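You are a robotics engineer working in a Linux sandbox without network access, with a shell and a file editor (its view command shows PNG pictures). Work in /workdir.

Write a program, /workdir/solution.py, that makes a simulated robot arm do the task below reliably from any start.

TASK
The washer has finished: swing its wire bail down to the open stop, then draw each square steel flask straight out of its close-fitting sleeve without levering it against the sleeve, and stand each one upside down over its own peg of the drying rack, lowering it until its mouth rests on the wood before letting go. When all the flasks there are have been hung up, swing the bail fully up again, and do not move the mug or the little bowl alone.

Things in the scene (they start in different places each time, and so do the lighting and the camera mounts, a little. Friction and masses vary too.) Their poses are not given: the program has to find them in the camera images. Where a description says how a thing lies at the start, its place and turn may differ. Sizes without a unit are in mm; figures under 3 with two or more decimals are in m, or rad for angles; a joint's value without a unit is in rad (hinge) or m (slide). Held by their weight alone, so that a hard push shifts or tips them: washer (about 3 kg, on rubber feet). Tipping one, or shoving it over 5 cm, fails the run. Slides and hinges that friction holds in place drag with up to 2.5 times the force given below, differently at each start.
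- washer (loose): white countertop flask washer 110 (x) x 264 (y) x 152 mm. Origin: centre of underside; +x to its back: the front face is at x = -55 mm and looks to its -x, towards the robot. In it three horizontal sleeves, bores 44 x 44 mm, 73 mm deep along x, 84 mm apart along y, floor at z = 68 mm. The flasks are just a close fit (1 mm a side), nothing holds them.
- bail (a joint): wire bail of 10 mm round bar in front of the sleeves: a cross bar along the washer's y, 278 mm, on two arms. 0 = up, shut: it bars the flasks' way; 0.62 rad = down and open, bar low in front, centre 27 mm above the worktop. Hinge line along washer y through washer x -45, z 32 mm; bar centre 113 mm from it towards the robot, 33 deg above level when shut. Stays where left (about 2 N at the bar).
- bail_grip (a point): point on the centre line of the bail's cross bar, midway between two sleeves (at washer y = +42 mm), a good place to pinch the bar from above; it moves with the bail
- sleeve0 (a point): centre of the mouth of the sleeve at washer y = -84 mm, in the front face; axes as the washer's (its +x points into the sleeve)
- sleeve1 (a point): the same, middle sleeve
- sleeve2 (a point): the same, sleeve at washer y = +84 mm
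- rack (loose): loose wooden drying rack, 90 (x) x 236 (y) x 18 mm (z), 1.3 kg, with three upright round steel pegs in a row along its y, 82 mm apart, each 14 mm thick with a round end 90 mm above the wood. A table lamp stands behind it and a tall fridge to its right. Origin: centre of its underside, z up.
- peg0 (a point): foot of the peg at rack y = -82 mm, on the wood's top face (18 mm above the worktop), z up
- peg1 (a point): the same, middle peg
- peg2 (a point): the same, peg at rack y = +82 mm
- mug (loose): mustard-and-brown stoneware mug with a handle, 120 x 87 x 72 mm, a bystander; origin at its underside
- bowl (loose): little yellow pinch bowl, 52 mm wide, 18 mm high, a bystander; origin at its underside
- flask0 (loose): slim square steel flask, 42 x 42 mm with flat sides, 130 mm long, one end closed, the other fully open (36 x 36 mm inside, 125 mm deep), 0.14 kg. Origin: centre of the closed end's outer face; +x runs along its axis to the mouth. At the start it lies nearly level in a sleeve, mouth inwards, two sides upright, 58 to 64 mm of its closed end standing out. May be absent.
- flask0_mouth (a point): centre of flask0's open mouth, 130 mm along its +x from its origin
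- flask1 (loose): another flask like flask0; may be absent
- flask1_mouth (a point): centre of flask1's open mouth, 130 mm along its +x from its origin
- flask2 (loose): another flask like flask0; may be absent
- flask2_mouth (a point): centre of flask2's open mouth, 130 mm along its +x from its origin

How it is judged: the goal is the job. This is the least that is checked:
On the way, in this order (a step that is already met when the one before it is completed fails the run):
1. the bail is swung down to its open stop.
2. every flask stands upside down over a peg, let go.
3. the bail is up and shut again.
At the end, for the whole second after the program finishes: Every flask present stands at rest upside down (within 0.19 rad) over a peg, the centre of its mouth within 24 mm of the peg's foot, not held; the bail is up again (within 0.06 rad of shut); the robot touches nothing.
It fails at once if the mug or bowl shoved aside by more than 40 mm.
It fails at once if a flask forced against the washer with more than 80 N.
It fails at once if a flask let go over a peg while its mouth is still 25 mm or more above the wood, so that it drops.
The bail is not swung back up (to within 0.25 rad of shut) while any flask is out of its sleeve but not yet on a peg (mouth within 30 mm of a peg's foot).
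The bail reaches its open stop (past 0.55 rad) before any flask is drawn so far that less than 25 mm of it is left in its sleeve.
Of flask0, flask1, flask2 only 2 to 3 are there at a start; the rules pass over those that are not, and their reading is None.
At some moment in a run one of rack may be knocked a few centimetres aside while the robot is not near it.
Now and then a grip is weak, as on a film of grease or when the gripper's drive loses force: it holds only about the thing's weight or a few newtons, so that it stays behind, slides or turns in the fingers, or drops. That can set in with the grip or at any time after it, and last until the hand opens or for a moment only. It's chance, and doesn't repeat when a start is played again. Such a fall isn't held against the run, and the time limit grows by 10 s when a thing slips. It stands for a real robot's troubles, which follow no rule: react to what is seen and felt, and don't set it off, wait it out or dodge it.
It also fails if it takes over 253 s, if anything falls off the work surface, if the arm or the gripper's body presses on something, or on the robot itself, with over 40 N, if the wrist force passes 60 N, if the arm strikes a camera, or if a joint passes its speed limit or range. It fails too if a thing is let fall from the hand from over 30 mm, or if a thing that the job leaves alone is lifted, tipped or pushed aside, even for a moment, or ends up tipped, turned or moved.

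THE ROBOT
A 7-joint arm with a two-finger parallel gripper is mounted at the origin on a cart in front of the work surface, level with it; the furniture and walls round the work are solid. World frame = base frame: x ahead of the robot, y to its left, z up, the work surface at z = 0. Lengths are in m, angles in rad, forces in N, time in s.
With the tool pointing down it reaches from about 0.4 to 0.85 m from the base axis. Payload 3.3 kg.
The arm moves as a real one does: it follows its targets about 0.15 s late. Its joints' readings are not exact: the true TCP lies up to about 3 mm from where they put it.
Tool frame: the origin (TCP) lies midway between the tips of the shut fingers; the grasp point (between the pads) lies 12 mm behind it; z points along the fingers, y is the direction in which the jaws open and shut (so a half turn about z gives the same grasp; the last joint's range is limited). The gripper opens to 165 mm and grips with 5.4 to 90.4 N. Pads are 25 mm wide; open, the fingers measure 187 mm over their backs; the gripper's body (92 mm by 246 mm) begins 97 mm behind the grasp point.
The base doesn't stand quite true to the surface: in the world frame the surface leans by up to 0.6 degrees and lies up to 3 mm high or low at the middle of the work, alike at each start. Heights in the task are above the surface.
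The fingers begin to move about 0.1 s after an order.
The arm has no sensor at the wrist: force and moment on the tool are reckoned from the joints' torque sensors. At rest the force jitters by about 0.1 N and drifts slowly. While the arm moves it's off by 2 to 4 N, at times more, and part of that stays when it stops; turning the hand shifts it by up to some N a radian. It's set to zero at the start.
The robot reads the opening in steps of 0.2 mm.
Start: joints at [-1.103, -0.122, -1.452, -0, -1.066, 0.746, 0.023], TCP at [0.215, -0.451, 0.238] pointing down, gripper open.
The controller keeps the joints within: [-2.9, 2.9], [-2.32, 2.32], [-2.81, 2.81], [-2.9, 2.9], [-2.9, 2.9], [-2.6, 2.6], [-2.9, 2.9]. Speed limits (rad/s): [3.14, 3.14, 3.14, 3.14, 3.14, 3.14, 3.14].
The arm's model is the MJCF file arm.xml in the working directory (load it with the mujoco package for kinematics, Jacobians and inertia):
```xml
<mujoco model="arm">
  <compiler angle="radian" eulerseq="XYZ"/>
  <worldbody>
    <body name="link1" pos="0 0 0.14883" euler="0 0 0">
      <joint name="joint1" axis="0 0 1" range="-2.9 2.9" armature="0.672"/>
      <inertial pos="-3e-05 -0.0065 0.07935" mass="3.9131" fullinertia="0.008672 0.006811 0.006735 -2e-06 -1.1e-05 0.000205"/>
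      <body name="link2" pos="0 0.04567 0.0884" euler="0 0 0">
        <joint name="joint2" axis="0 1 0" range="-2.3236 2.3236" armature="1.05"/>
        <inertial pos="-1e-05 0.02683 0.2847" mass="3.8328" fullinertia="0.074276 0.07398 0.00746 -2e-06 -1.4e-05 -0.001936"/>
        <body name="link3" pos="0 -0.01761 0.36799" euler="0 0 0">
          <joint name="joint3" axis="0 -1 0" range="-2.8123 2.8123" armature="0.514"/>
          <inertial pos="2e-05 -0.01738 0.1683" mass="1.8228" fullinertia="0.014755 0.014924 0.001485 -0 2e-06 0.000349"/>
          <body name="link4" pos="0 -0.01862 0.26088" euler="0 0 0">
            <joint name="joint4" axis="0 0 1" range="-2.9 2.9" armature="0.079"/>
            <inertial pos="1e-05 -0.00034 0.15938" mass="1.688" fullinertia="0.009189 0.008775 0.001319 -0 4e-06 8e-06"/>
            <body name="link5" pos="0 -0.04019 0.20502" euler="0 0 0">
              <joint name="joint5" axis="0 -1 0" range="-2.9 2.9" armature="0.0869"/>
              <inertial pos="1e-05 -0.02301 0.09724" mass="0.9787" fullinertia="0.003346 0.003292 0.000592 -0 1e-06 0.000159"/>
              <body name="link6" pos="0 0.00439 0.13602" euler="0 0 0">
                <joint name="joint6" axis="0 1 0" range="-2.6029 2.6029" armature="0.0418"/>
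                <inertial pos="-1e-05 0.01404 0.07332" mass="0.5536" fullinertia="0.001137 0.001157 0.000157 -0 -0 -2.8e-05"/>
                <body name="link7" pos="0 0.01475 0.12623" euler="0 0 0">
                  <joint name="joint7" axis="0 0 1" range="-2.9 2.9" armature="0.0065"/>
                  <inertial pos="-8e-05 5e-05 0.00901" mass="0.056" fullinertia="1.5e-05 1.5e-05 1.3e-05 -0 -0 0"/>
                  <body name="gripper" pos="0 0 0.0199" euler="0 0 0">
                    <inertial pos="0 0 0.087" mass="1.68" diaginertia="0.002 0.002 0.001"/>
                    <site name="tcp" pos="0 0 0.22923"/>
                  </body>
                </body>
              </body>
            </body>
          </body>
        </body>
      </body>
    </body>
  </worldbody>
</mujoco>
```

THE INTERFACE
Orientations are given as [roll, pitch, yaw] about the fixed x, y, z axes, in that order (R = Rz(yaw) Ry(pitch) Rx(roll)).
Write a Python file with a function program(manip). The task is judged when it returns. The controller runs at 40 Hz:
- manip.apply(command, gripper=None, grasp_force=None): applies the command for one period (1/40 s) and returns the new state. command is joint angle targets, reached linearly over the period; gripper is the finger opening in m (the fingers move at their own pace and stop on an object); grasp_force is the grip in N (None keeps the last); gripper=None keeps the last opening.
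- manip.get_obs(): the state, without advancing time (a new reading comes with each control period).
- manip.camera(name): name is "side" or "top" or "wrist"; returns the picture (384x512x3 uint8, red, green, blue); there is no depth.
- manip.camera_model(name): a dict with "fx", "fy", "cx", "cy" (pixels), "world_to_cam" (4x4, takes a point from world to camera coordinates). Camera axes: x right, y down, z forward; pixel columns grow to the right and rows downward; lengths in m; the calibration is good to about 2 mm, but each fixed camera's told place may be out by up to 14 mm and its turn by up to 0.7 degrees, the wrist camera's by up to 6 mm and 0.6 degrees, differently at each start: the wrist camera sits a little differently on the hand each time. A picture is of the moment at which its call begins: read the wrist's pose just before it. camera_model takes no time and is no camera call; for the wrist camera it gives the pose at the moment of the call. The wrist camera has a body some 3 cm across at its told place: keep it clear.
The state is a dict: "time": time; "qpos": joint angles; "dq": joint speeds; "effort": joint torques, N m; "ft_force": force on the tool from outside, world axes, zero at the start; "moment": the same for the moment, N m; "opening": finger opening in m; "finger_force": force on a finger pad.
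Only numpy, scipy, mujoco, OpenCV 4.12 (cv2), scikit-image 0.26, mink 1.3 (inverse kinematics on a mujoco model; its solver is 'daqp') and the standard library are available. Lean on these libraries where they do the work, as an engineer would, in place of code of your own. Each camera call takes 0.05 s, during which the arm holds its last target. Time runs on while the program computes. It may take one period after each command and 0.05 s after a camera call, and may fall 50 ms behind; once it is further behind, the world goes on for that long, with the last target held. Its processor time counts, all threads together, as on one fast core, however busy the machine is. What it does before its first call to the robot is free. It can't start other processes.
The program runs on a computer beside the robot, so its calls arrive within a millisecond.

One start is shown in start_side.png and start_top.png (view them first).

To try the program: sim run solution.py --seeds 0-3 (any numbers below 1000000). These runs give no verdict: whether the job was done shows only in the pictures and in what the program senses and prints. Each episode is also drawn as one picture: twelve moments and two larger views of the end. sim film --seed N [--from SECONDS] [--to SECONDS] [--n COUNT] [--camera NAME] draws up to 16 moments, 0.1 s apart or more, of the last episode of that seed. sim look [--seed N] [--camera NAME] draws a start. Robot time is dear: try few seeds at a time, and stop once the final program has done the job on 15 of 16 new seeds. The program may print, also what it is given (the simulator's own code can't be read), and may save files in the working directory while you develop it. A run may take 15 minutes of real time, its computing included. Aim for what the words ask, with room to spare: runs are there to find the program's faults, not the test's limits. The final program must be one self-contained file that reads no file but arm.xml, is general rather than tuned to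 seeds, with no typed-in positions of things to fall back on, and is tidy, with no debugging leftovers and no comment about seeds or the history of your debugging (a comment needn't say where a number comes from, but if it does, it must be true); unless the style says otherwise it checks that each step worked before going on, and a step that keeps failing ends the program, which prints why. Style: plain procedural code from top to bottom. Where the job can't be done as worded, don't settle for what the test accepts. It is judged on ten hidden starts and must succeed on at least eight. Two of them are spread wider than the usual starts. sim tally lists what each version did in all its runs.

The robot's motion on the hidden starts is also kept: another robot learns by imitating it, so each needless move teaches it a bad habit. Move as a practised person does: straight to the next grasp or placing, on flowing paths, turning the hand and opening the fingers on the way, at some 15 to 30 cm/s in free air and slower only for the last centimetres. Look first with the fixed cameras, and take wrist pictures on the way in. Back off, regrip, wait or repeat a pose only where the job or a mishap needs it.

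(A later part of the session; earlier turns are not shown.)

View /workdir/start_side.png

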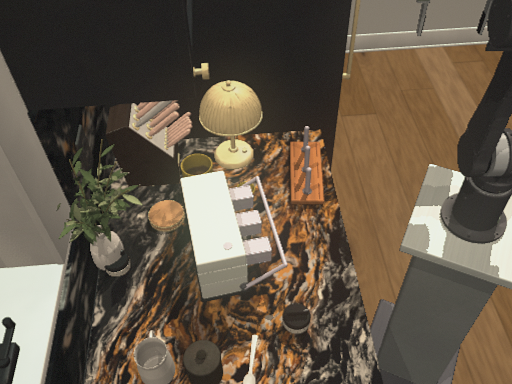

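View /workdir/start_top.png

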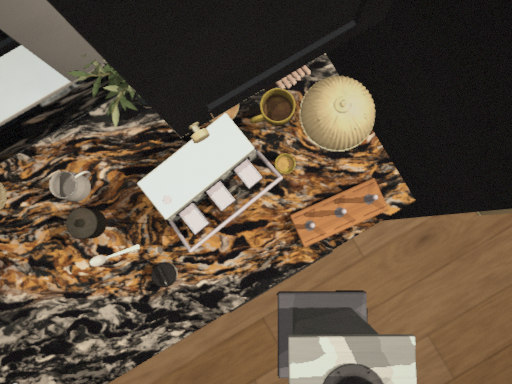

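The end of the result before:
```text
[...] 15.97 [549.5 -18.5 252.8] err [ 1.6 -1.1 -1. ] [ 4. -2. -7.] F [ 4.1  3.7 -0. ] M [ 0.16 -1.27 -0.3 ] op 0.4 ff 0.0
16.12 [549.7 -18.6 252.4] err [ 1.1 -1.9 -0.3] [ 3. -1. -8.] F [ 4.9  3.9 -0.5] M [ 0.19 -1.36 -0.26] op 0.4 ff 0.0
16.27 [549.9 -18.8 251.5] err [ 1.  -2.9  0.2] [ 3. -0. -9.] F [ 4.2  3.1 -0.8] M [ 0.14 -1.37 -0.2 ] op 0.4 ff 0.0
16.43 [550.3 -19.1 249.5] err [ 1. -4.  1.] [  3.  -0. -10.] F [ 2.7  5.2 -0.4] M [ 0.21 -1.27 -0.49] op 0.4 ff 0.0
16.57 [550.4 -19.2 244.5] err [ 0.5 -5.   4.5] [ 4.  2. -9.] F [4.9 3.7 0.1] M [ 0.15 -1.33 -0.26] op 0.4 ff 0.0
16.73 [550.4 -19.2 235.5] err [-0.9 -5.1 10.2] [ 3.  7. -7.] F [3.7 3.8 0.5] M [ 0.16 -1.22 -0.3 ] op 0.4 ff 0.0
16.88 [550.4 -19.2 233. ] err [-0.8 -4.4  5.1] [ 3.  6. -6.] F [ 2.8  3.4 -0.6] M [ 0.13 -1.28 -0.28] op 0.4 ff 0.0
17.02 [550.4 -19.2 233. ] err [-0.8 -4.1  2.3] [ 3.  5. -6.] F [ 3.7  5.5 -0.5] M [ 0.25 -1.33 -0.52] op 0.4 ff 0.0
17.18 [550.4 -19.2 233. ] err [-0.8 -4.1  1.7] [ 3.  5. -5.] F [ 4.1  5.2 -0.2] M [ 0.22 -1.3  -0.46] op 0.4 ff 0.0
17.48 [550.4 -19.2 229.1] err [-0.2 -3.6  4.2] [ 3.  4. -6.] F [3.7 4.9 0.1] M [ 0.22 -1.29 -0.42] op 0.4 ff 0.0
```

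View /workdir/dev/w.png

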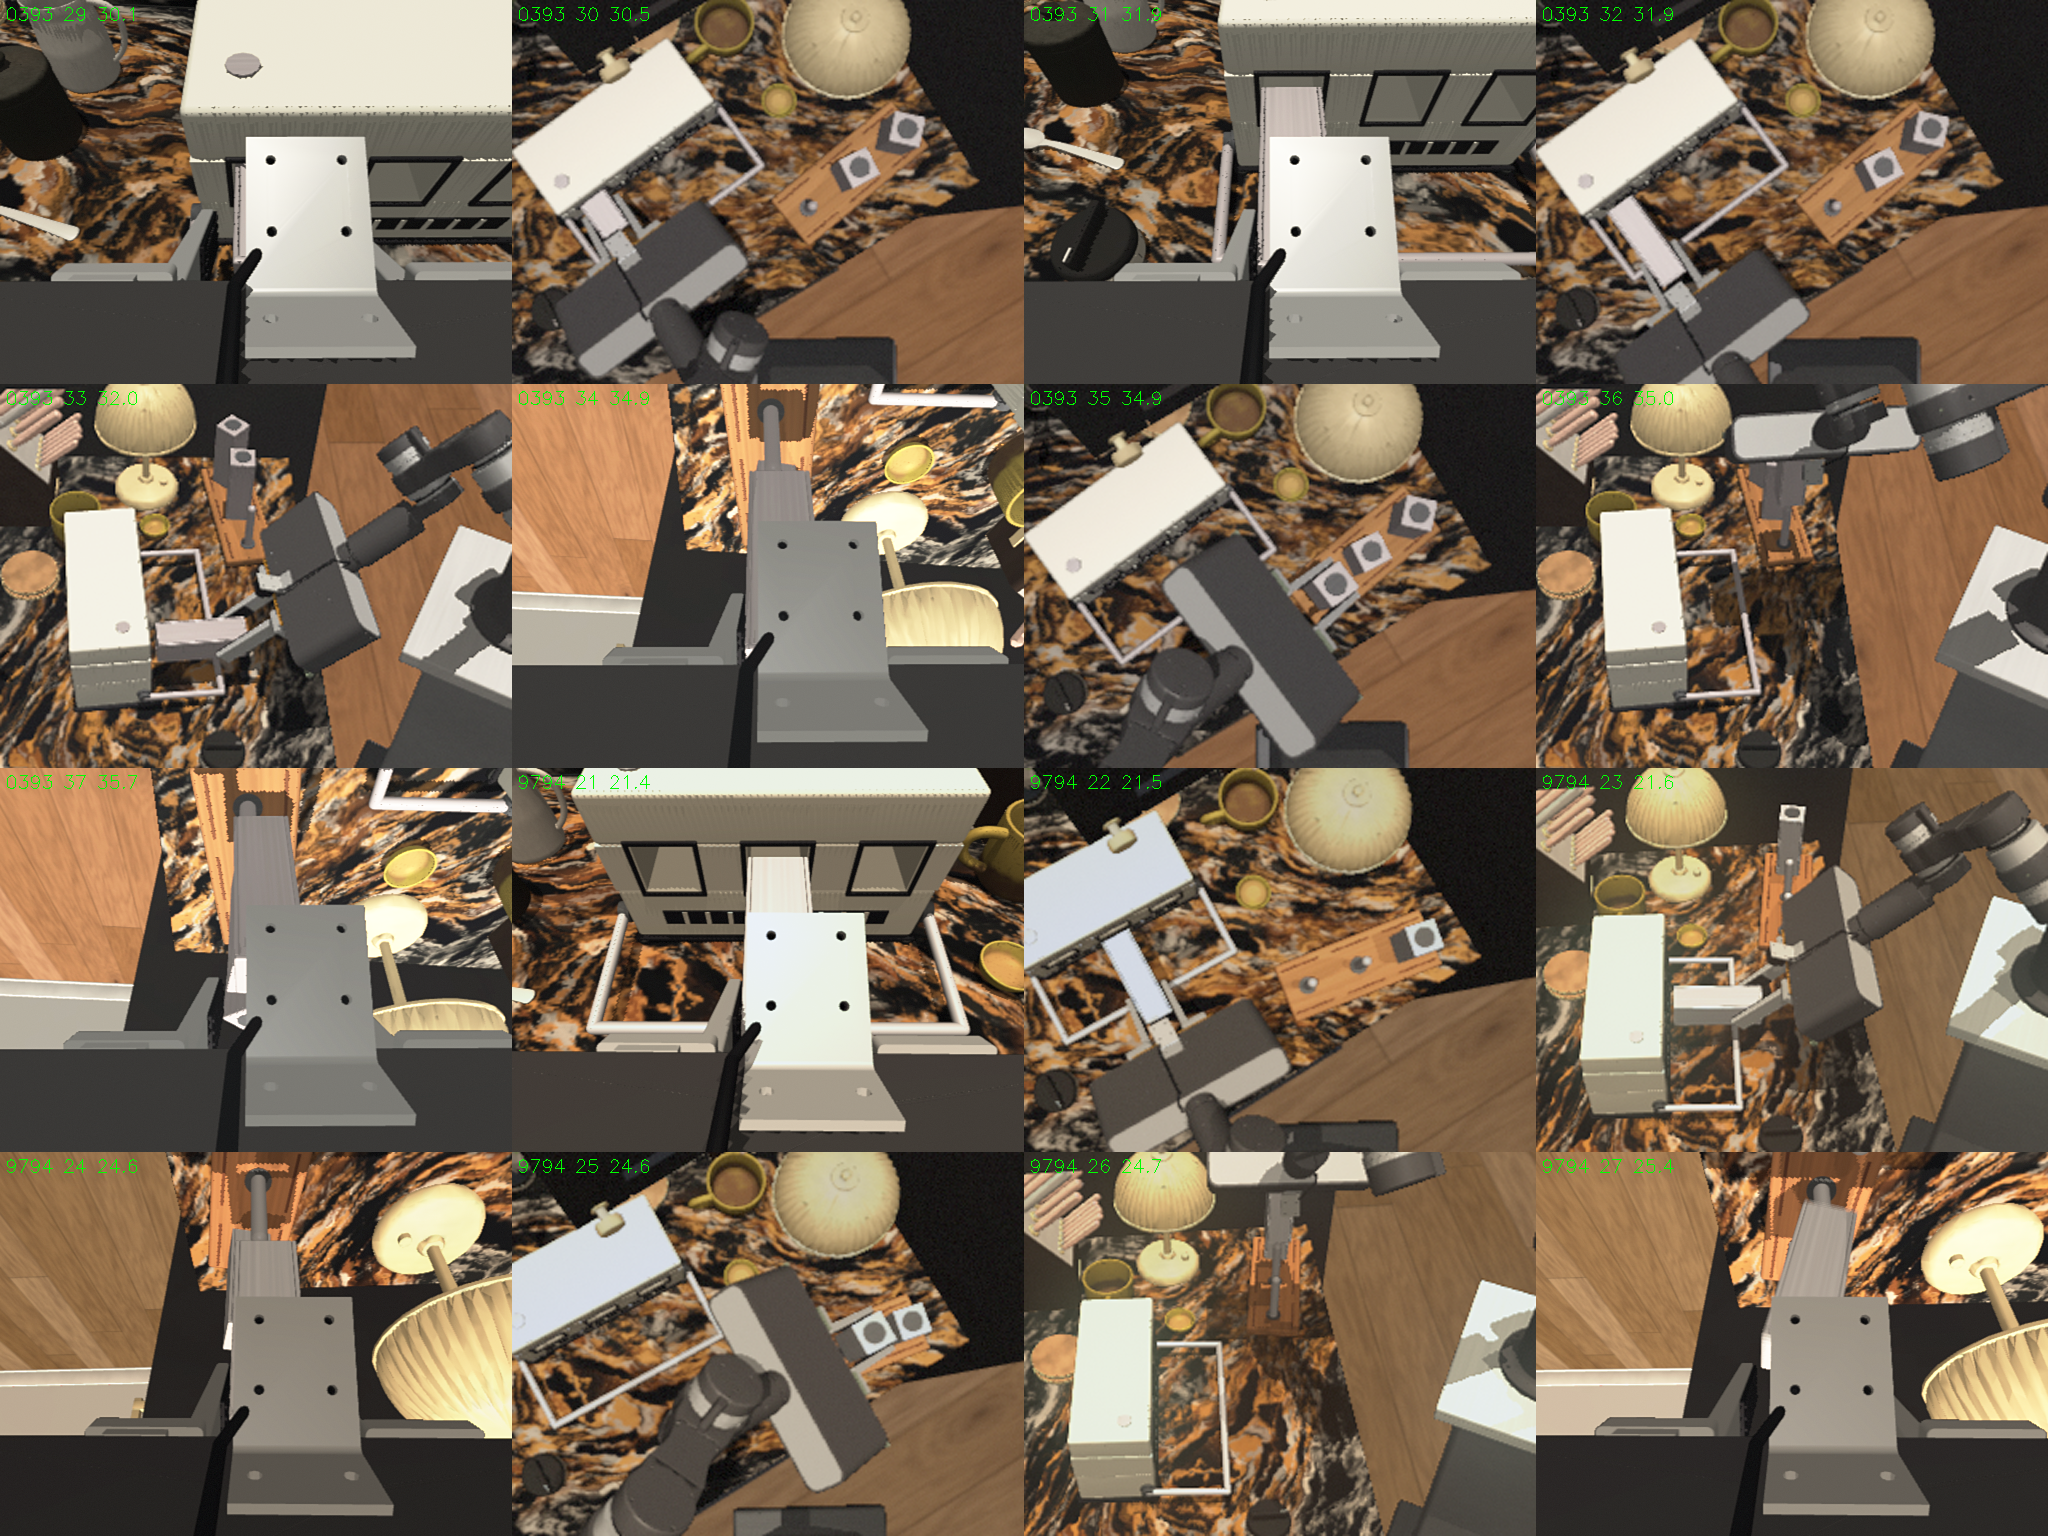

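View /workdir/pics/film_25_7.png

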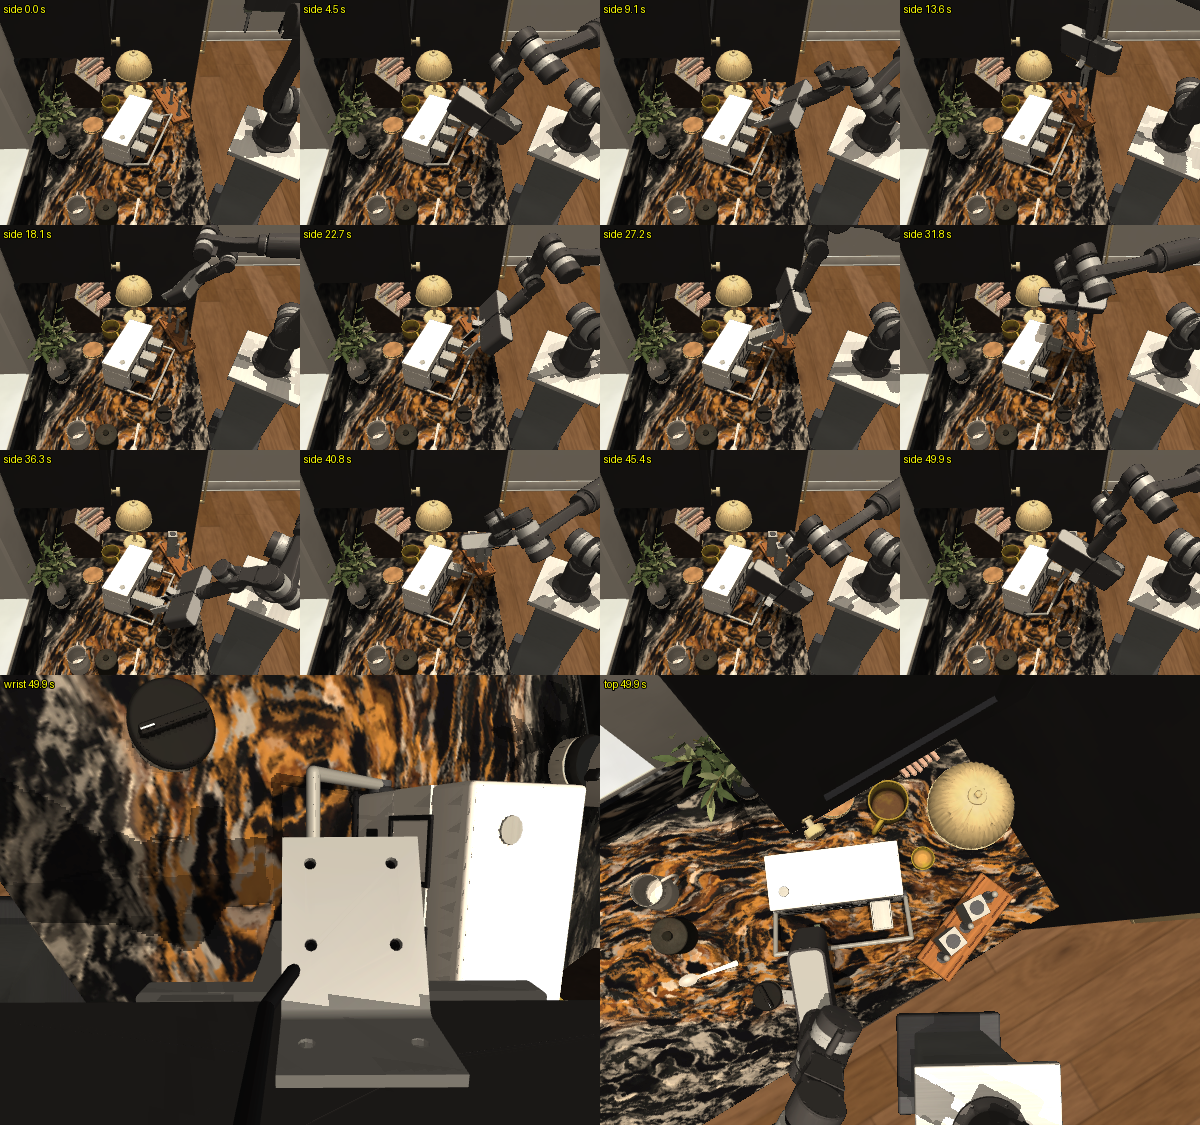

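```bash
cd /workdir; cat > dev/t10.py <<'E'
from show import *
for f in sorted(glob.glob('dev/data/run_*.pkl')):
    log,pics=load(f[-8:-4]);F=np.array([l[4]['ft_force'] for l in log]);t=np.array([l[4]['time'] for l in log]);H=np.array([l[1] for l in log]);op=np.array([l[4]['opening'] for l in log]);ff=np.array([l[4]['finger_force'] for l in log])
    d=np.array([F[i-3:i].mean(0)-np.median(F[i-26:i-6],0) for i in range(26,len(F))]);n=np.linalg.norm(d,axis=1);free=(ff[26:]<1)&(np.convolve(ff>1,np.ones(30))[26:len(F)]==0)
    v=np.r_[0,np.diff(H[:,2])*40][26:];desc=(H[26:,4]>3.5)&(ff[26:]>20)&(v<0)&(H[26:,2]<.232)
    fast=desc&(H[26:,2]>.15);slow=desc&(H[26:,2]<.135)&(H[26:,2]>.125)
    fl=(ff[26:]>20)&(H[26:,4]<3.6)
    print(f[-8:-4],'free %.1f'%n[free].max(),'carry %.1f'%n[fl].max(),'fast z %.1f slow z %.1f'%(d[fast,2].max(),d[slow,2].max(initial=0)),'ff',sorted(set(ff[(np.array([l[2] or 0 for l in log])==0)&(op<.044)&(op>.005)].round(0))))
E
python dev/t10.py; python dev/show.py 0393 t 35.1 35.6 1;python dev/show.py 0393 t 15.3 16.6 1
```

```text
0388 free 3.9 carry 5.0 fast z 3.4 slow z 0.2 ff [np.float64(0.0), np.float64(14.0), np.float64(22.0), np.float64(27.0), np.float64(45.0)]
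0393 free 3.6 carry 5.6 fast z 3.0 slow z 0.8 ff [np.float64(0.0), np.float64(2.0), np.float64(14.0), np.float64(22.0), np.float64(23.0), np.float64(45.0)]
2662 free 3.1 carry 12.3 fast z 2.7 slow z 1.8 ff [np.float64(0.0), np.float64(5.0), np.float64(13.0), np.float64(20.0), np.float64(23.0), np.float64(24.0), np.float64(25.0), np.float64(45.0)]
5357 free 4.8 carry 7.5 fast z 2.6 slow z 2.1 ff [np.float64(0.0), np.float64(3.0), np.float64(4.0), np.float64(5.0), np.float64(11.0), np.float64(14.0), np.float64(21.0), np.float64(23.0), np.float64(25.0), np.float64(45.0)]
7085 free 4.5 carry 10.7 fast z 1.9 slow z 0.2 ff [np.float64(0.0), np.float64(20.0), np.float64(23.0), np.float64(45.0)]
7727 free 3.8 carry 4.8 fast z 3.3 slow z 0.0 ff [np.float64(0.0), np.float64(1.0), np.float64(14.0), np.float64(23.0), np.float64(26.0), np.float64(28.0), np.float64(45.0)]
8484 free 4.5 carry 4.7 fast z 3.0 slow z 0.1 ff [np.float64(0.0), np.float64(2.0), np.float64(14.0), np.float64(21.0), np.float64(22.0), np.float64(24.0), np.float64(45.0)]
9794 free 4.6 carry 4.2 fast z 2.3 slow z 0.0 ff [np.float64(0.0), np.float64(7.0), np.float64(14.0), np.float64(23.0), np.float64(45.0)]
35.12 [453.7  88.  230.2] err [-1.3 -0.1  2.7] [-2. -1. -2.] F [-1.8  3.7 -2. ] M [ 0.08 -1.25 -0.27] op 41.8 ff 44.9
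35.14 [453.6  88.  228.5] err [-1.2 -0.1  4.2] [-2. -1. -2.] F [-0.8  3.3 -1.9] M [ 0.05 -1.33 -0.24] op 41.8 ff 44.9
35.17 [453.6  88.  226.3] err [-1.2 -0.2  6.1] [-2. -0. -2.] F [-0.9  3.6 -2.3] M [ 0.04 -1.37 -0.27] op 41.8 ff 44.9
35.19 [453.6  87.9 223.6] err [-1.1 -0.4  8.2] [-2. -0. -2.] F [-0.9  2.8 -1.6] M [ 0.03 -1.33 -0.19] op 41.8 ff 44.9
35.22 [453.5  87.9 220.4] err [-1.1 -0.5 10.6] [-3. -0. -2.] F [-0.7  3.6 -1.6] M [ 0.05 -1.3  -0.29] op 41.8 ff 44.9
35.24 [453.5  87.9 216.7] err [-1.1 -0.7 13.1] [-3.  0. -2.] F [-1.2  4.3 -1.7] M [ 0.07 -1.31 -0.3 ] op 41.8 ff 44.9
35.27 [453.5  87.9 213. ] err [-1.2 -0.8 15.4] [-3.  1. -1.] F [ 0.5  5.7 -2.2] M [ 0.07 -1.4  -0.45] op 41.8 ff 44.9
35.29 [453.5  87.9 209.3] err [-1.3 -0.9 17.3] [-3.  1. -1.] F [-1.2  5.   0.6] M [ 0.11 -1.15 -0.36] op 41.8 ff 44.9
35.32 [453.5  87.9 205.6] err [-1.4 -1.  18.7] [-4.  2. -1.] F [-2.1  4.4  0.5] M [ 0.07 -1.12 -0.3 ] op 41.8 ff 44.9
35.34 [453.5  87.9 201.8] err [-1.3 -1.  19.8] [-4.  2. -1.] F [-1.4  1.6  0.8] M [ 0.04 -1.13 -0.11] op 41.8 ff 44.9
35.37 [453.5  87.9 198.1] err [-1.2 -1.  20.4] [-4.  2. -1.] F [-1.7  2.6 -0.2] M [ 0.06 -1.21 -0.2 ] op 41.8 ff 44.9
35.39 [453.5  87.9 194.4] err [-1.1 -0.9 20.8] [-3.  2. -1.] F [ 0.3  4.9 -1.1] M [ 0.08 -1.3  -0.38] op 41.8 ff 44.9
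35.42 [453.4  87.9 190.7] err [-0.9 -0.9 21.1] [-3.  2. -1.] F [-1.4  4.3 -0.9] M [ 0.08 -1.27 -0.28] op 41.8 ff 44.9
35.44 [453.4  87.9 186.9] err [-0.8 -0.8 21.2] [-2.  2. -1.] F [3.  2.  1.3] M [ 0.02 -0.32 -0.16] op 41.8 ff 44.9
35.47 [453.4  87.9 183.2] err [-1.3  0.4 22.7] [3. 5. 0.] F [-1.   2.   8.2] M [ 0.64 -0.2  -0.37] op 41.8 ff 44.9
35.49 [453.4  87.9 204.9] err [-1.4  2.2 -2.2] [ 4.  5. -3.] F [-3.4  8.2 -0. ] M [ 0.25 -1.1  -0.46] op 41.8 ff 44.9
35.52 [453.4  87.9 204.9] err [-0.9  2.4 -6.1] [ 5.  4. -3.] F [-2.2  6.8 -8.3] M [ 0.52 -1.59 -0.71] op 41.8 ff 44.9
35.54 [453.4  87.9 204.9] err [-0.4  2.  -8.3] [ 7.  1. -0.] F [-2.6  3.4 -7.8] M [ 0.95 -1.69 -0.58] op 41.8 ff 44.9
35.57 [453.4  87.9 204.9] err [-0.2  2.1 -8.4] [7. 1. 0.] F [-1.8  3.6 -5. ] M [ 0.54 -1.57 -0.42] op 41.8 ff 44.9
35.59 [453.4  87.9 204.9] err [-0.1  2.2 -7.9] [7. 1. 0.] F [-1.9  3.  -3.9] M [ 0.45 -1.53 -0.36] op 41.8 ff 44.9
15.32 [557.7 -38.2 164.1] err [-1.1 -0.8 23.5] [-5.  2. -3.] F [ 1.6  3.3 -1.6] M [ 0.05 -1.36 -0.28] op 41.8 ff 44.9
15.34 [557.7 -38.2 160.4] err [-1.1 -0.8 23.6] [-5.  2. -3.] F [-1.1  3.3 -1.7] M [ 0.06 -1.34 -0.26] op 41.8 ff 44.9
15.37 [557.7 -38.2 156.7] err [-1.2 -0.8 23.6] [-5.  2. -3.] F [-0.9  3.9 -1.3] M [ 0.07 -1.31 -0.31] op 41.8 ff 44.9
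15.39 [557.7 -38.2 152.9] err [-1.1 -0.8 23.6] [-5.  2. -3.] F [-0.2  4.6 -1.9] M [ 0.07 -1.35 -0.38] op 41.8 ff 45.0
15.42 [557.7 -38.2 149.3] err [-1.1 -0.7 23.4] [-5.  2. -4.] F [-0.3  4.6 -3.3] M [ 0.05 -1.46 -0.38] op 41.8 ff 45.0
15.44 [557.7 -38.2 146.1] err [-0.9 -0.6 22.9] [-5.  2. -4.] F [-0.5  5.7 -3.8] M [ 0.06 -1.5  -0.43] op 41.8 ff 44.9
15.47 [557.7 -38.2 143.1] err [-0.7 -0.3 22. ] [-5.  1. -4.] F [-0.1  2.5 -4.6] M [ 0.02 -1.58 -0.21] op 41.8 ff 45.0
15.49 [557.7 -38.2 140.4] err [-0.5 -0.1 20.9] [-4.  1. -5.] F [ 0.5  3.3 -3.5] M [ 0.04 -1.49 -0.25] op 41.8 ff 45.0
15.52 [557.7 -38.2 137.9] err [-0.4  0.  19.7] [-4.  0. -5.] F [-0.5  3.1 -3.2] M [ 0.06 -1.5  -0.26] op 41.8 ff 44.9
15.54 [557.7 -38.2 135.7] err [-0.3  0.1 18.4] [-4. -0. -5.] F [ 0.7  3.8 -3.1] M [ 0.06 -1.5  -0.3 ] op 41.8 ff 44.9
15.57 [557.7 -38.2 133.7] err [-0.2  0.1 17.1] [-4. -0. -5.] F [-0.4  4.9 -3.6] M [ 0.08 -1.5  -0.38] op 41.8 ff 45.0
15.59 [557.7 -38.2 131.9] err [-0.2  0.1 15.9] [-4. -0. -5.] F [ 2.   2.8 -1.4] M [ 0.07 -1.36 -0.22] op 41.8 ff 45.0
15.62 [557.7 -38.2 130.3] err [-0.1  0.1 14.6] [-4. -0. -5.] F [-0.2  1.3 -0.5] M [ 0.05 -1.25 -0.11] op 41.8 ff 44.9
15.64 [557.6 -38.2 128.8] err [-0.1  0.1 13.5] [-4. -0. -5.] F [-0.7  2.5 -1.6] M [ 0.05 -1.35 -0.19] op 41.8 ff 45.0
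15.67 [557.6 -38.2 127.5] err [-0.1  0.1 12.4] [-4. -0. -4.] F [-2.3  2.  -1.5] M [ 0.05 -1.31 -0.16] op 41.8 ff 45.0
15.69 [557.6 -38.2 126.2] err [-0.2  0.  11.4] [-3. -0. -4.] F [-1.5  3.  -3.7] M [ 0.02 -1.5  -0.23] op 41.8 ff 44.9
15.72 [557.6 -38.2 125.2] err [-0.2 -0.  10.5] [-3. -0. -4.] F [-2.   3.7 -4.5] M [ 0.03 -1.53 -0.27] op 41.8 ff 45.0
15.74 [557.6 -38.2 124.2] err [-0.2 -0.   9.6] [-3. -0. -3.] F [-1.5  3.4 -2.6] M [ 0.06 -1.38 -0.25] op 41.8 ff 44.9
15.77 [557.6 -38.2 123.3] err [-0.2 -0.   8.7] [-3.  0. -3.] F [-1.6  2.7 -3.5] M [ 0.03 -1.47 -0.21] op 41.8 ff 44.9
15.79 [557.6 -38.2 122.4] err [-0.2 -0.1  8. ] [-2.  0. -3.] F [-1.   4.2 -1.4] M [ 0.08 -1.31 -0.34] op 41.8 ff 45.0
15.82 [557.6 -38.2 121.7] err [-0.2 -0.1  7.2] [-2.  0. -2.] F [-0.8  5.  -0.2] M [ 0.1  -1.22 -0.36] op 41.8 ff 44.9
15.84 [557.6 -38.2 121. ] err [-0.2 -0.1  6.6] [-2.  0. -2.] F [-0.9  4.2 -2.1] M [ 0.07 -1.35 -0.31] op 41.8 ff 44.9
15.87 [557.6 -38.2 120.4] err [-0.2 -0.1  6.1] [-2.  0. -2.] F [ 1.1  4.2 -3.5] M [ 0.07 -1.49 -0.32] op 41.8 ff 44.9
15.89 [557.6 -38.2 119.7] err [-0.2 -0.1  5.6] [-2.  0. -1.] F [ 0.7  4.9 -2.6] M [ 0.08 -1.44 -0.36] op 41.8 ff 44.9
15.92 [557.6 -38.2 119.1] err [-0.3 -0.2  5.3] [-2.  0. -1.] F [ 0.4  3.9 -1.8] M [ 0.07 -1.37 -0.28] op 41.8 ff 44.9
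15.94 [557.6 -38.2 118.5] err [-0.3 -0.2  5. ] [-2.  1. -1.] F [ 0.2  4.3 -1. ] M [ 0.07 -1.32 -0.33] op 41.8 ff 44.9
15.97 [557.6 -38.2 117.9] err [-0.4 -0.3  4.8] [-2.  1. -1.] F [-0.7  4.1 -0.4] M [ 0.07 -1.24 -0.3 ] op 41.8 ff 44.9
15.99 [557.6 -38.2 117.2] err [-0.4 -0.4  4.6] [-2.  1. -0.] F [-0.4  5.  -1.7] M [ 0.08 -1.34 -0.38] op 41.8 ff 44.9
16.02 [557.6 -38.2 116.6] err [-0.5 -0.5  4.5] [-2.  1. -0.] F [ 1.1  4.6 -3.5] M [ 0.05 -1.5  -0.36] op 41.8 ff 44.9
16.04 [557.6 -38.2 116. ] err [-0.5 -0.5  4.4] [-2.  1.  0.] F [ 0.7  5.1 -3.7] M [ 0.06 -1.53 -0.38] op 41.8 ff 45.0
16.07 [557.6 -38.2 115.4] err [-0.5 -0.6  4.4] [-2.  1.  0.] F [ 0.4  4.5 -4.6] M [ 0.01 -1.57 -0.34] op 41.8 ff 44.9
16.09 [557.6 -38.2 114.8] err [-0.5 -0.6  4.3] [-2.  1.  0.] F [ 0.7  4.5 -4.6] M [ 0.04 -1.57 -0.35] op 41.8 ff 45.0
16.12 [557.6 -38.2 114.5] err [-0.8 -0.7  4.3] [-0.  2.  2.] F [4.2 5.1 3.3] M [ 0.11 -1.14 -0.41] op 41.8 ff 45.0
16.14 [557.6 -38.2 114.2] err [-1.1 -0.9  4.5] [1. 3. 4.] F [5.6 6.  5.6] M [ 0.31 -0.9  -0.55] op 41.8 ff 44.9
16.17 [557.6 -38.2 113.8] err [-1.4 -0.9  4.8] [1. 4. 4.] F [5.  5.  6.1] M [ 0.32 -0.77 -0.49] op 41.8 ff 44.9
16.19 [557.6 -38.2 117.7] err [-1.6 -0.9  1. ] [1. 5. 4.] F [6.5 5.5 9.6] M [ 0.31 -0.83 -0.5 ] op 41.8 ff 44.9
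16.22 [557.6 -38.2 117.7] err [-1.8 -1.   1. ] [1. 5. 5.] F [4.8 5.2 7.4] M [ 0.38 -0.62 -0.52] op 41.8 ff 44.9
16.24 [557.6 -38.2 117.7] err [-1.8 -0.9  1. ] [1. 5. 5.] F [5.1 4.9 7.9] M [ 0.26 -0.55 -0.46] op 41.8 ff 44.9
16.27 [557.6 -38.2 117.7] err [-1.7 -0.9  1. ] [1. 5. 5.] F [4.8 4.5 7.8] M [ 0.24 -0.49 -0.41] op 41.8 ff 44.9
16.29 [557.6 -38.2 117.7] err [-1.6 -0.9  0.9] [1. 5. 5.] F [4.1 4.6 7.3] M [ 0.18 -0.39 -0.39] op 41.8 ff 44.9
16.32 [557.6 -38.2 117.7] err [-1.4 -0.8  0.6] [1. 5. 5.] F [-0.2  4.   0.1] M [ 0.03 -1.04 -0.33] op 43.8 ff 0.0
16.34 [557.6 -38.2 117.7] err [-0.9 -0.5  0. ] [1. 3. 3.] F [ 0.5  4.6 -1.6] M [ 0.08 -1.22 -0.36] op 47.5 ff 0.0
16.37 [557.6 -38.2 117.7] err [-0.5 -0.2 -0.4] [2. 2. 3.] F [ 0.9  4.8 -1. ] M [ 0.09 -1.19 -0.38] op 52.6 ff 0.0
16.39 [557.6 -38.2 117.7] err [-0.2  0.1 -0.7] [2. 1. 2.] F [ 0.5  4.2 -0.3] M [ 0.06 -1.12 -0.32] op 57.2 ff 0.0
16.47 [557.3 -38.1 118.3] err [ 0.1  0.6 -2. ] [ 2. -1.  1.] F [ 1.3  4.5 -0.7] M [ 0.07 -1.17 -0.36] op 62.6 ff 0.0
16.49 [556.9 -38.  118.9] err [-0.2  0.6 -2.6] [ 2. -1.  1.] F [ 1.   4.4 -1.2] M [ 0.05 -1.19 -0.35] op 63.1 ff 0.0
16.52 [556.5 -37.9 119.6] err [-0.6  0.5 -3.3] [ 2. -1.  1.] F [ 1.1  3.9 -0.9] M [ 0.03 -1.16 -0.31] op 63.5 ff 0.0
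16.54 [555.7 -37.7 121.1] err [-1.3  0.6 -4.5] [ 2. -1.  1.] F [ 1.4  3.9 -1.6] M [ 0.06 -1.23 -0.3 ] op 63.7 ff 0.0
16.57 [554.6 -37.4 123. ] err [-2.3  0.6 -6.2] [ 2. -1.  1.] F [ 0.2  4.1 -2.2] M [ 0.04 -1.25 -0.32] op 63.7 ff 0.0
16.59 [553.2 -37.1 125.4] err [-3.3  0.7 -8.3] [ 2. -2.  1.] F [ 0.9  2.8 -3.8] M [-0.01 -1.36 -0.24] op 63.9 ff 0.0
```

```bash
cd /workdir; cat > dev/t11.py <<'E'
from show import *
ims=[]
for n,ii in (('0393',(34,35,32)),('9794',(24,25,22)),('0393',(14,15,10))):
  log,pics=load(n)
  for i in ii:
    s,v=restore(pics[i]);F=v.hand@S.held_frame(s.grip)
    im=draw(S,s,v,4,[(F,lambda e:S.box_outline(S.FLASK_BOX,.001,e,0),'held')],('rack',))
    ims.append(im[:600,750:1400] if v.name=='wrist' else im[560:1160,950:1600])
sheet(ims,'dev/w.png')
E
python dev/t11.py
```

View /workdir/dev/w.png

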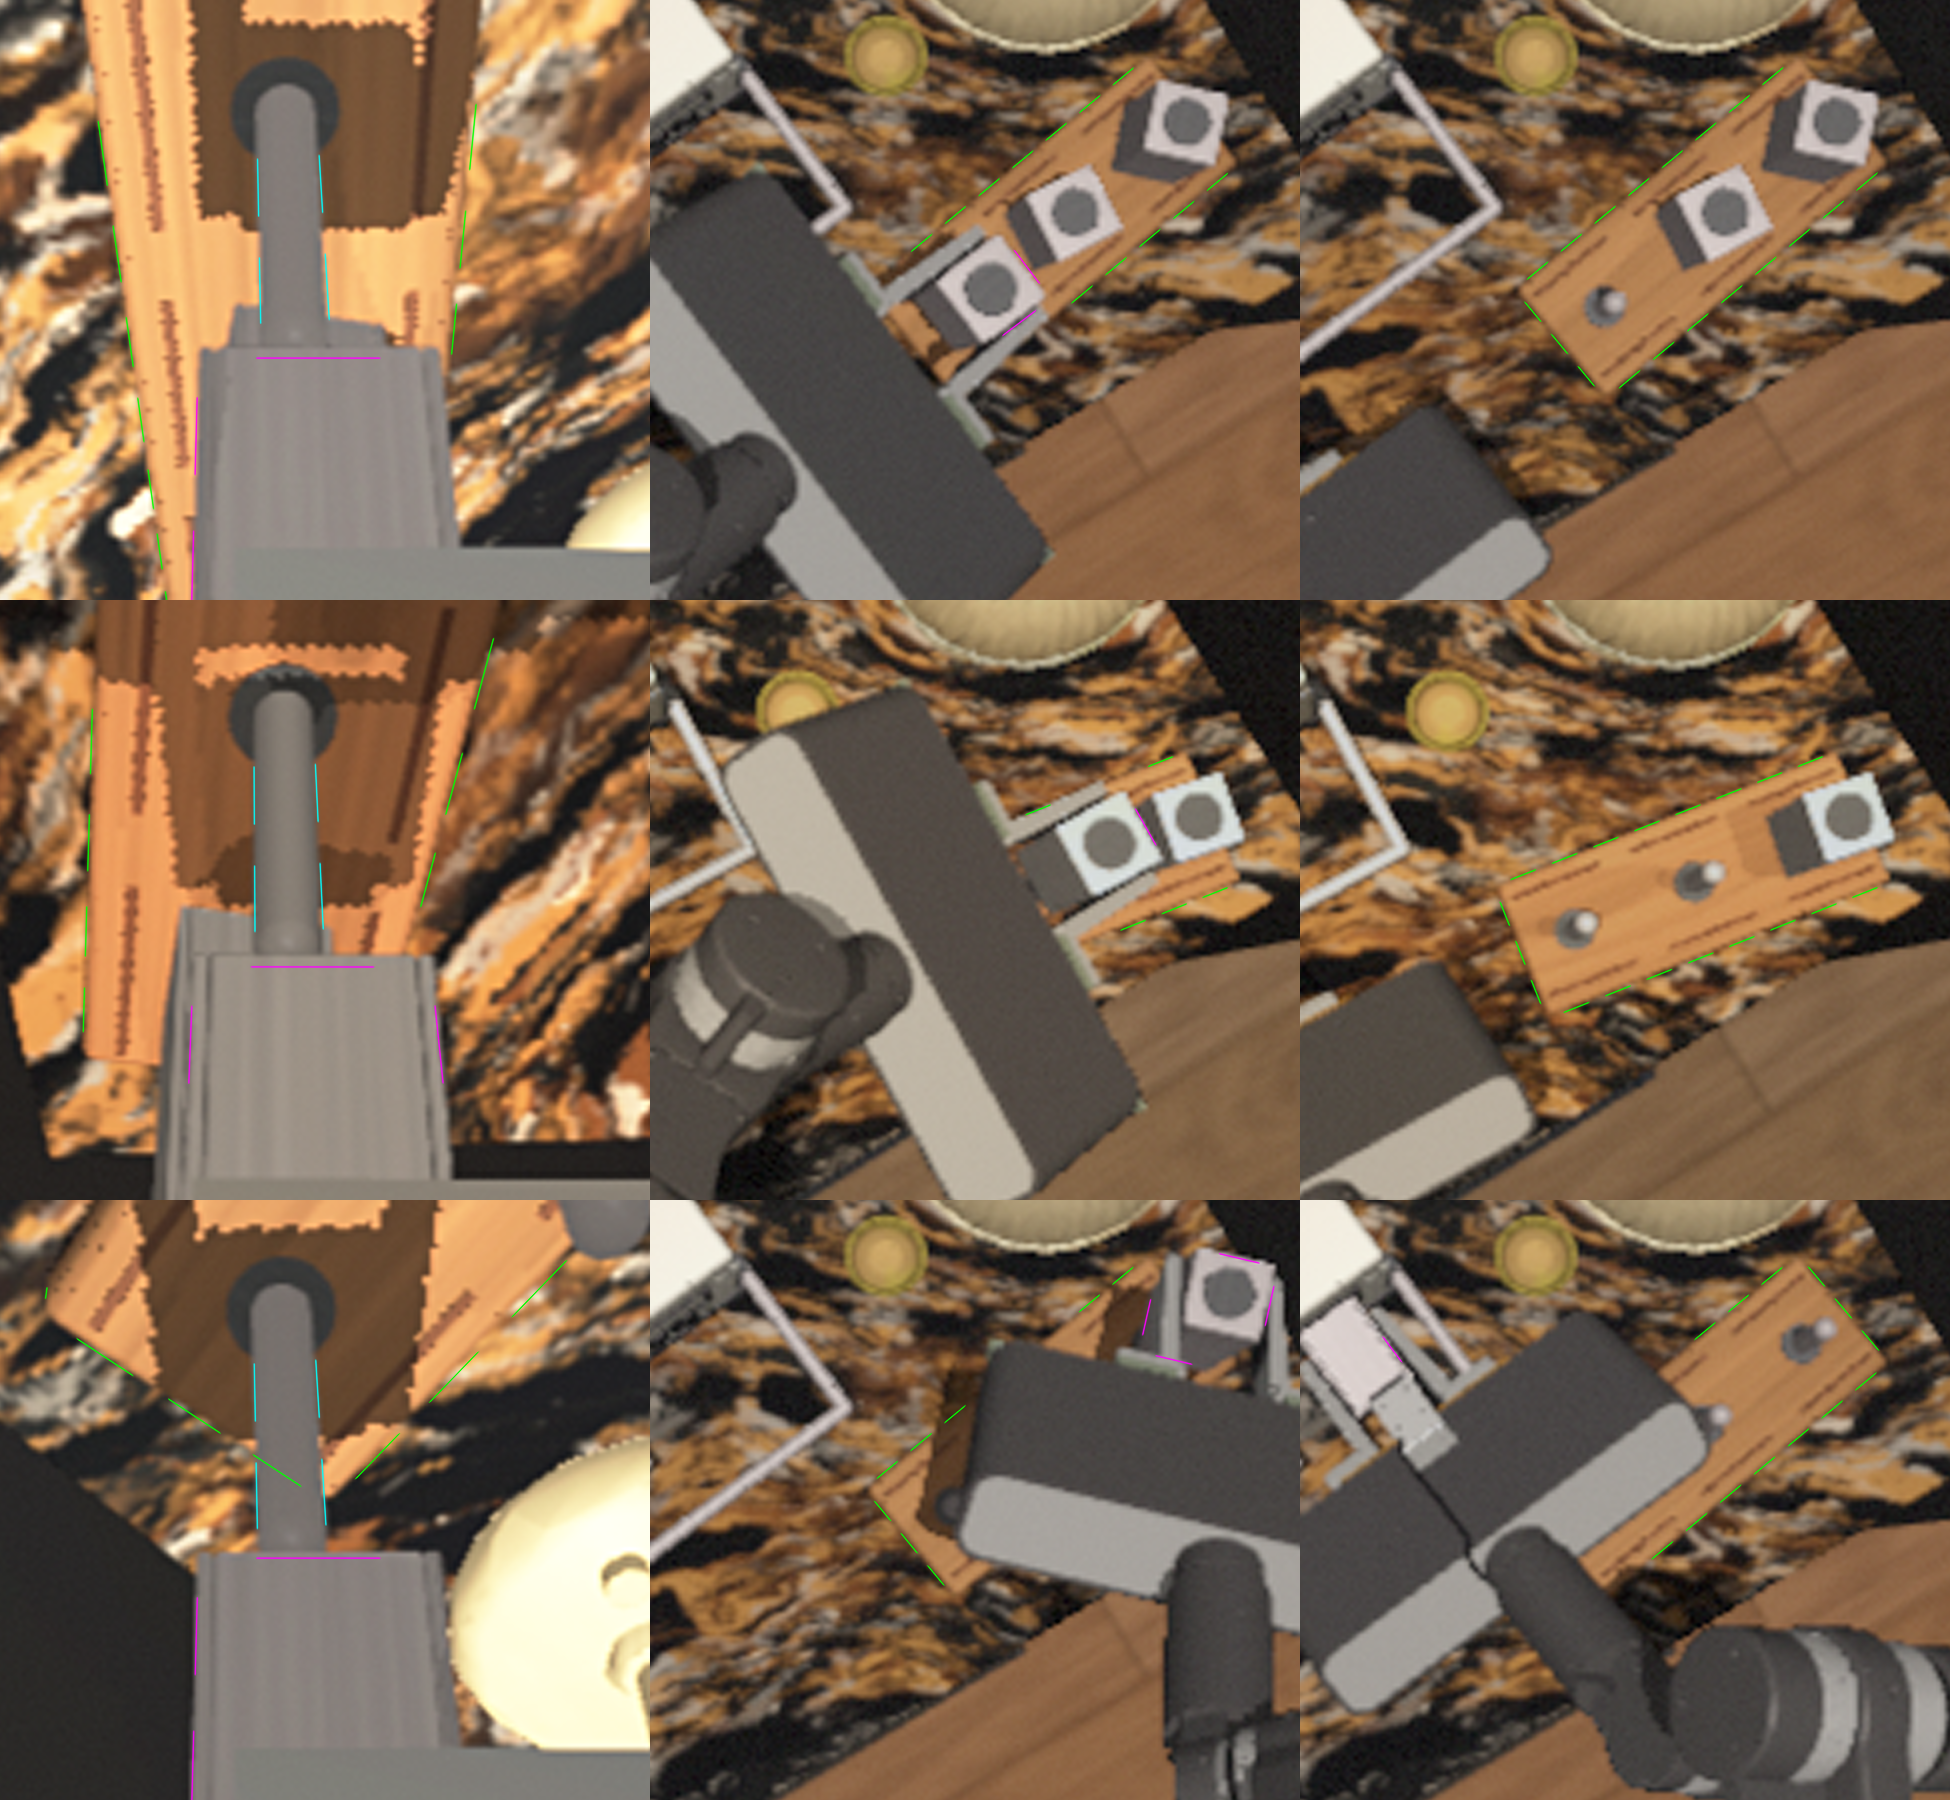

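```bash
cd /workdir; sim film --seed 3 --from 35.0 --to 36.1 --n 12 --camera wrist; python dev/show.py 9794 t 24.85 25.4 1; cat > dev/t12.py <<'E'
from show import *
for f in sorted(glob.glob('dev/data/run_*.pkl')):
    log,pics=load(f[-8:-4])
    for i in range(30,len(log)-10):
        a,b=log[i],log[i+1]
        if a[1][4]>3.5 and a[4]['finger_force']>20 and fk(a[4]['qpos'])[2,3]>.2005>=fk(b[4]['qpos'])[2,3]:
            st=[p for p in pics if p['obs']['time']<a[4]['time']][-1]['state'];H=fk(a[4]['qpos'])@S.frame((0,0,-.012));F=H@S.held_frame(st['grip'])
            m=S.moved(np.linalg.inv(F),S.moved(st['pose']['rack'],[(0,y,.108) for y in S.PEG_Y]));k=np.linalg.norm(m[:,1:],axis=1).argmin()
            print(f[-8:-4],'%.1f'%a[4]['time'],k,m[k]*1000,np.round([l[4]['ft_force'][2] for l in log[i-3:i+7]],1),round(np.degrees(a[1][3]-S.heading(st['pose']['rack']))))
E
python dev/t12.py
```

```text
picture: /workdir/pics/part_0_3.png
24.85 [481.1  16.7 227.2] err [-1.2  0.2  5.5] [-1. -0. -2.] F [  6.9 -11.5  -3.4] M [-0.48 -1.51 -0.24] op 41.8 ff 44.9
24.88 [481.1  16.6 224.5] err [-1.1  0.1  7.7] [-1.  0. -2.] F [  6.  -11.1  -3. ] M [-0.45 -1.48 -0.27] op 41.8 ff 44.9
24.90 [481.1  16.6 221.3] err [-1.  -0.2 10.3] [-2.  0. -2.] F [  6.5 -11.2  -2.5] M [-0.46 -1.46 -0.27] op 41.8 ff 44.9
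24.93 [481.1  16.6 217.7] err [-1.  -0.6 13.1] [-3.  0. -1.] F [  7.  -11.3  -2.2] M [-0.45 -1.44 -0.19] op 41.8 ff 44.9
24.95 [481.1  16.6 213.9] err [-1.  -0.9 15.5] [-4.  0. -1.] F [  7.1 -12.6  -1.7] M [-0.56 -1.47 -0.26] op 41.8 ff 44.9
24.98 [481.1  16.6 210.2] err [-1.  -1.1 17.4] [-4.  1. -1.] F [  8.6 -12.4  -1.5] M [-0.54 -1.57 -0.16] op 41.8 ff 44.9
25.00 [481.1  16.6 206.5] err [-1.1 -1.3 19. ] [-5.  1. -1.] F [  6.2 -12.5  -0.3] M [-0.61 -1.48 -0.27] op 41.8 ff 44.9
25.02 [481.1  16.6 202.7] err [-1.1 -1.3 20.1] [-5.  2. -1.] F [  6.3 -11.8  -0.3] M [-0.58 -1.51 -0.23] op 41.8 ff 44.9
25.05 [481.1  16.6 199. ] err [-1.1 -1.3 20.8] [-5.  2. -1.] F [  7.6 -10.3  -1.3] M [-0.46 -1.56 -0.07] op 41.8 ff 44.9
25.07 [481.1  16.6 195.3] err [-0.9 -1.3 21.3] [-4.  2. -1.] F [  9.  -11.6  -3.3] M [-0.47 -1.58 -0.1 ] op 41.8 ff 44.9
25.10 [481.1  16.6 191.6] err [-0.8 -1.1 21.5] [-4.  2. -1.] F [  5.6 -10.2  -2.7] M [-0.42 -1.48 -0.2 ] op 41.8 ff 44.9
25.12 [481.1  16.6 187.8] err [-0.7 -1.  21.5] [-3.  1. -1.] F [ 8.  -9.7 -3.5] M [-0.38 -1.58 -0.06] op 41.8 ff 44.9
25.15 [481.1  16.6 184.1] err [-1.  -1.2 22.7] [-5.  3. -2.] F [  8.6 -10.7  13. ] M [-1.39  0.54  0.04] op 41.8 ff 45.0
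25.18 [481.1  16.6 205.8] err [-0.9 -2.6 -1.7] [-8.  4.  0.] F [  4.6 -14.5   4.3] M [-1.31 -0.29  0.37] op 41.8 ff 45.0
25.20 [481.1  16.6 205.8] err [-0.5 -3.2 -4.7] [-8.  3.  2.] F [  2.1 -13.8  -4.9] M [-1.48 -0.84  0.36] op 41.8 ff 45.0
25.23 [481.1  16.6 205.8] err [ 0.1 -3.4 -6.8] [-7.  1.  3.] F [  5.4 -14.7  -9.1] M [-1.48 -1.55  0.51] op 41.8 ff 45.0
25.25 [481.1  16.6 205.8] err [ 0.4 -3.3 -7.4] [-6. -1.  4.] F [  5.9 -16.7  -6.9] M [-1.68 -2.02  0.51] op 41.8 ff 45.0
25.27 [481.1  16.6 205.8] err [ 0.7 -2.9 -7.3] [-5. -1.  4.] F [  6.7 -16.2  -7.4] M [-1.66 -2.08  0.48] op 41.8 ff 45.0
25.30 [481.1  16.6 205.8] err [ 0.7 -1.6 -6.4] [ 1. -0.  6.] F [  7.  -13.2  -3.6] M [-0.52 -1.3  -0.13] op 43.6 ff 0.0
25.32 [481.1  16.6 205.8] err [ 0.6  0.2 -5.1] [5. 1. 5.] F [ 7.4 -9.7 -2.6] M [-0.33 -1.36 -0.31] op 47.5 ff 0.0
25.35 [481.1  16.6 205.8] err [ 0.5  1.3 -4. ] [6. 2. 3.] F [ 5.4 -9.1 -3.8] M [-0.24 -1.15 -0.32] op 52.6 ff 0.0
25.38 [481.1  16.6 205.8] err [ 0.5  1.8 -3.2] [7. 2. 2.] F [ 5.9 -9.6 -3.4] M [-0.27 -1.18 -0.28] op 57.2 ff 0.0
0388 14.5 0 [131.4425   0.9358   1.061 ] [ 1.5 -0.6  1.1  0.8  0.4 -1.1  0.1  0.6  0.4  1.2] 128
0388 24.3 2 [131.0941   2.2859   0.306 ] [-1.   0.2  0.9 -0.4 -0.1 -0.6 -0.1  0.3  1.4  0.5] 148
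0393 15.2 0 [129.8038   1.2542   1.481 ] [-3.  -1.5 -0.6 -2.  -1.4 -1.2 -1.  -2.9 -2.4 -1.6] 127
0393 25.4 1 [131.2986   1.2288   1.1496] [-1.7 -1.3 -1.2 -3.1 -2.5 -2.2 -2.3 -1.8 -3.5 -3.5] 77
0393 35.4 2 [131.1862   1.1626   1.0327] [ 0.8 -0.2 -1.1 -0.9  1.3  8.2 -0.  -8.3 -7.8 -5. ] 87
2662 14.6 1 [131.2788   1.253    1.17  ] [-0.2  0.3 -0.3 -1.  -0.9 -2.5 -3.  -2.1 -2.6 -1.5] 75
2662 25.0 2 [131.2991   1.1121   1.1354] [-1.2 -1.3 -1.4 -2.4 -3.2 -3.9 -1.9 -0.7 -1.4 -4.2] 85
5357 29.6 1 [128.5912   1.8894   0.631 ] [ 0.4  0.6  1.5 -1.2 -1.2 -1.6 -0.1  1.   1.2 -0.6] 65
5357 40.5 2 [131.5831   1.4768   0.8403] [ 1.2  0.4 -0.3 -1.1 -0.5  0.5  3.4  1.4 -0.9  0. ] 75
7085 15.1 0 [130.4252   1.1683   0.0558] [-4.3 -4.4 -4.4 -4.6 -4.1 -2.  -2.3 -5.  -5.7 -6.4] 120
7085 26.3 1 [131.236    1.0695   0.9676] [-4.4 -4.3 -4.1 -4.3 -5.  -4.5 -5.7 -6.2 -3.8 -4.7] 100
7727 15.2 0 [130.1563   1.0909   2.1176] [ 2.7  3.1  2.8 22.  24.6 21.2 23.4 15.4 10.3  4.3] 101
7727 25.1 1 [131.2949   0.959    1.1156] [ 4.   3.5  4.4  4.5  4.1 22.  22.5 23.9 23.2 20. ] 81
7727 34.8 2 [131.2081   0.8775   1.0787] [ 1.9  1.   2.3  1.4 19.6 20.2 20.1 20.2 19.1 13.1] 91
8484 15.1 0 [129.2578   0.822   -0.0492] [-0.7 -1.  -1.1 -0.1 -0.3 -1.9 -1.7 -2.1 -1.1 -0.3] 125
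8484 25.9 1 [131.9284   1.3691   1.0815] [ 0.4  0.1 -0.   0.2  0.3  0.2 -2.1 -0.7 -1.7 -1. ] 114
8484 37.0 2 [131.5876   0.323    1.3348] [-1.6  0.  -1.1  0.2 -1.2 -1.1  1.  -3.3 -3.  -1.8] 115
9794 14.9 0 [131.1531   1.4006   1.0058] [-3.2 -4.8 -3.9 -3.1 -2.1 -2.6 -3.8 -2.7 -3.2 -4. ] 87
9794 25.1 1 [128.018    1.3675   0.7421] [-1.3 -3.3 -2.7 -3.5 13.   4.3 -4.9 -9.1 -6.9 -7.4] 97
```

View /workdir/pics/part_0_3.png

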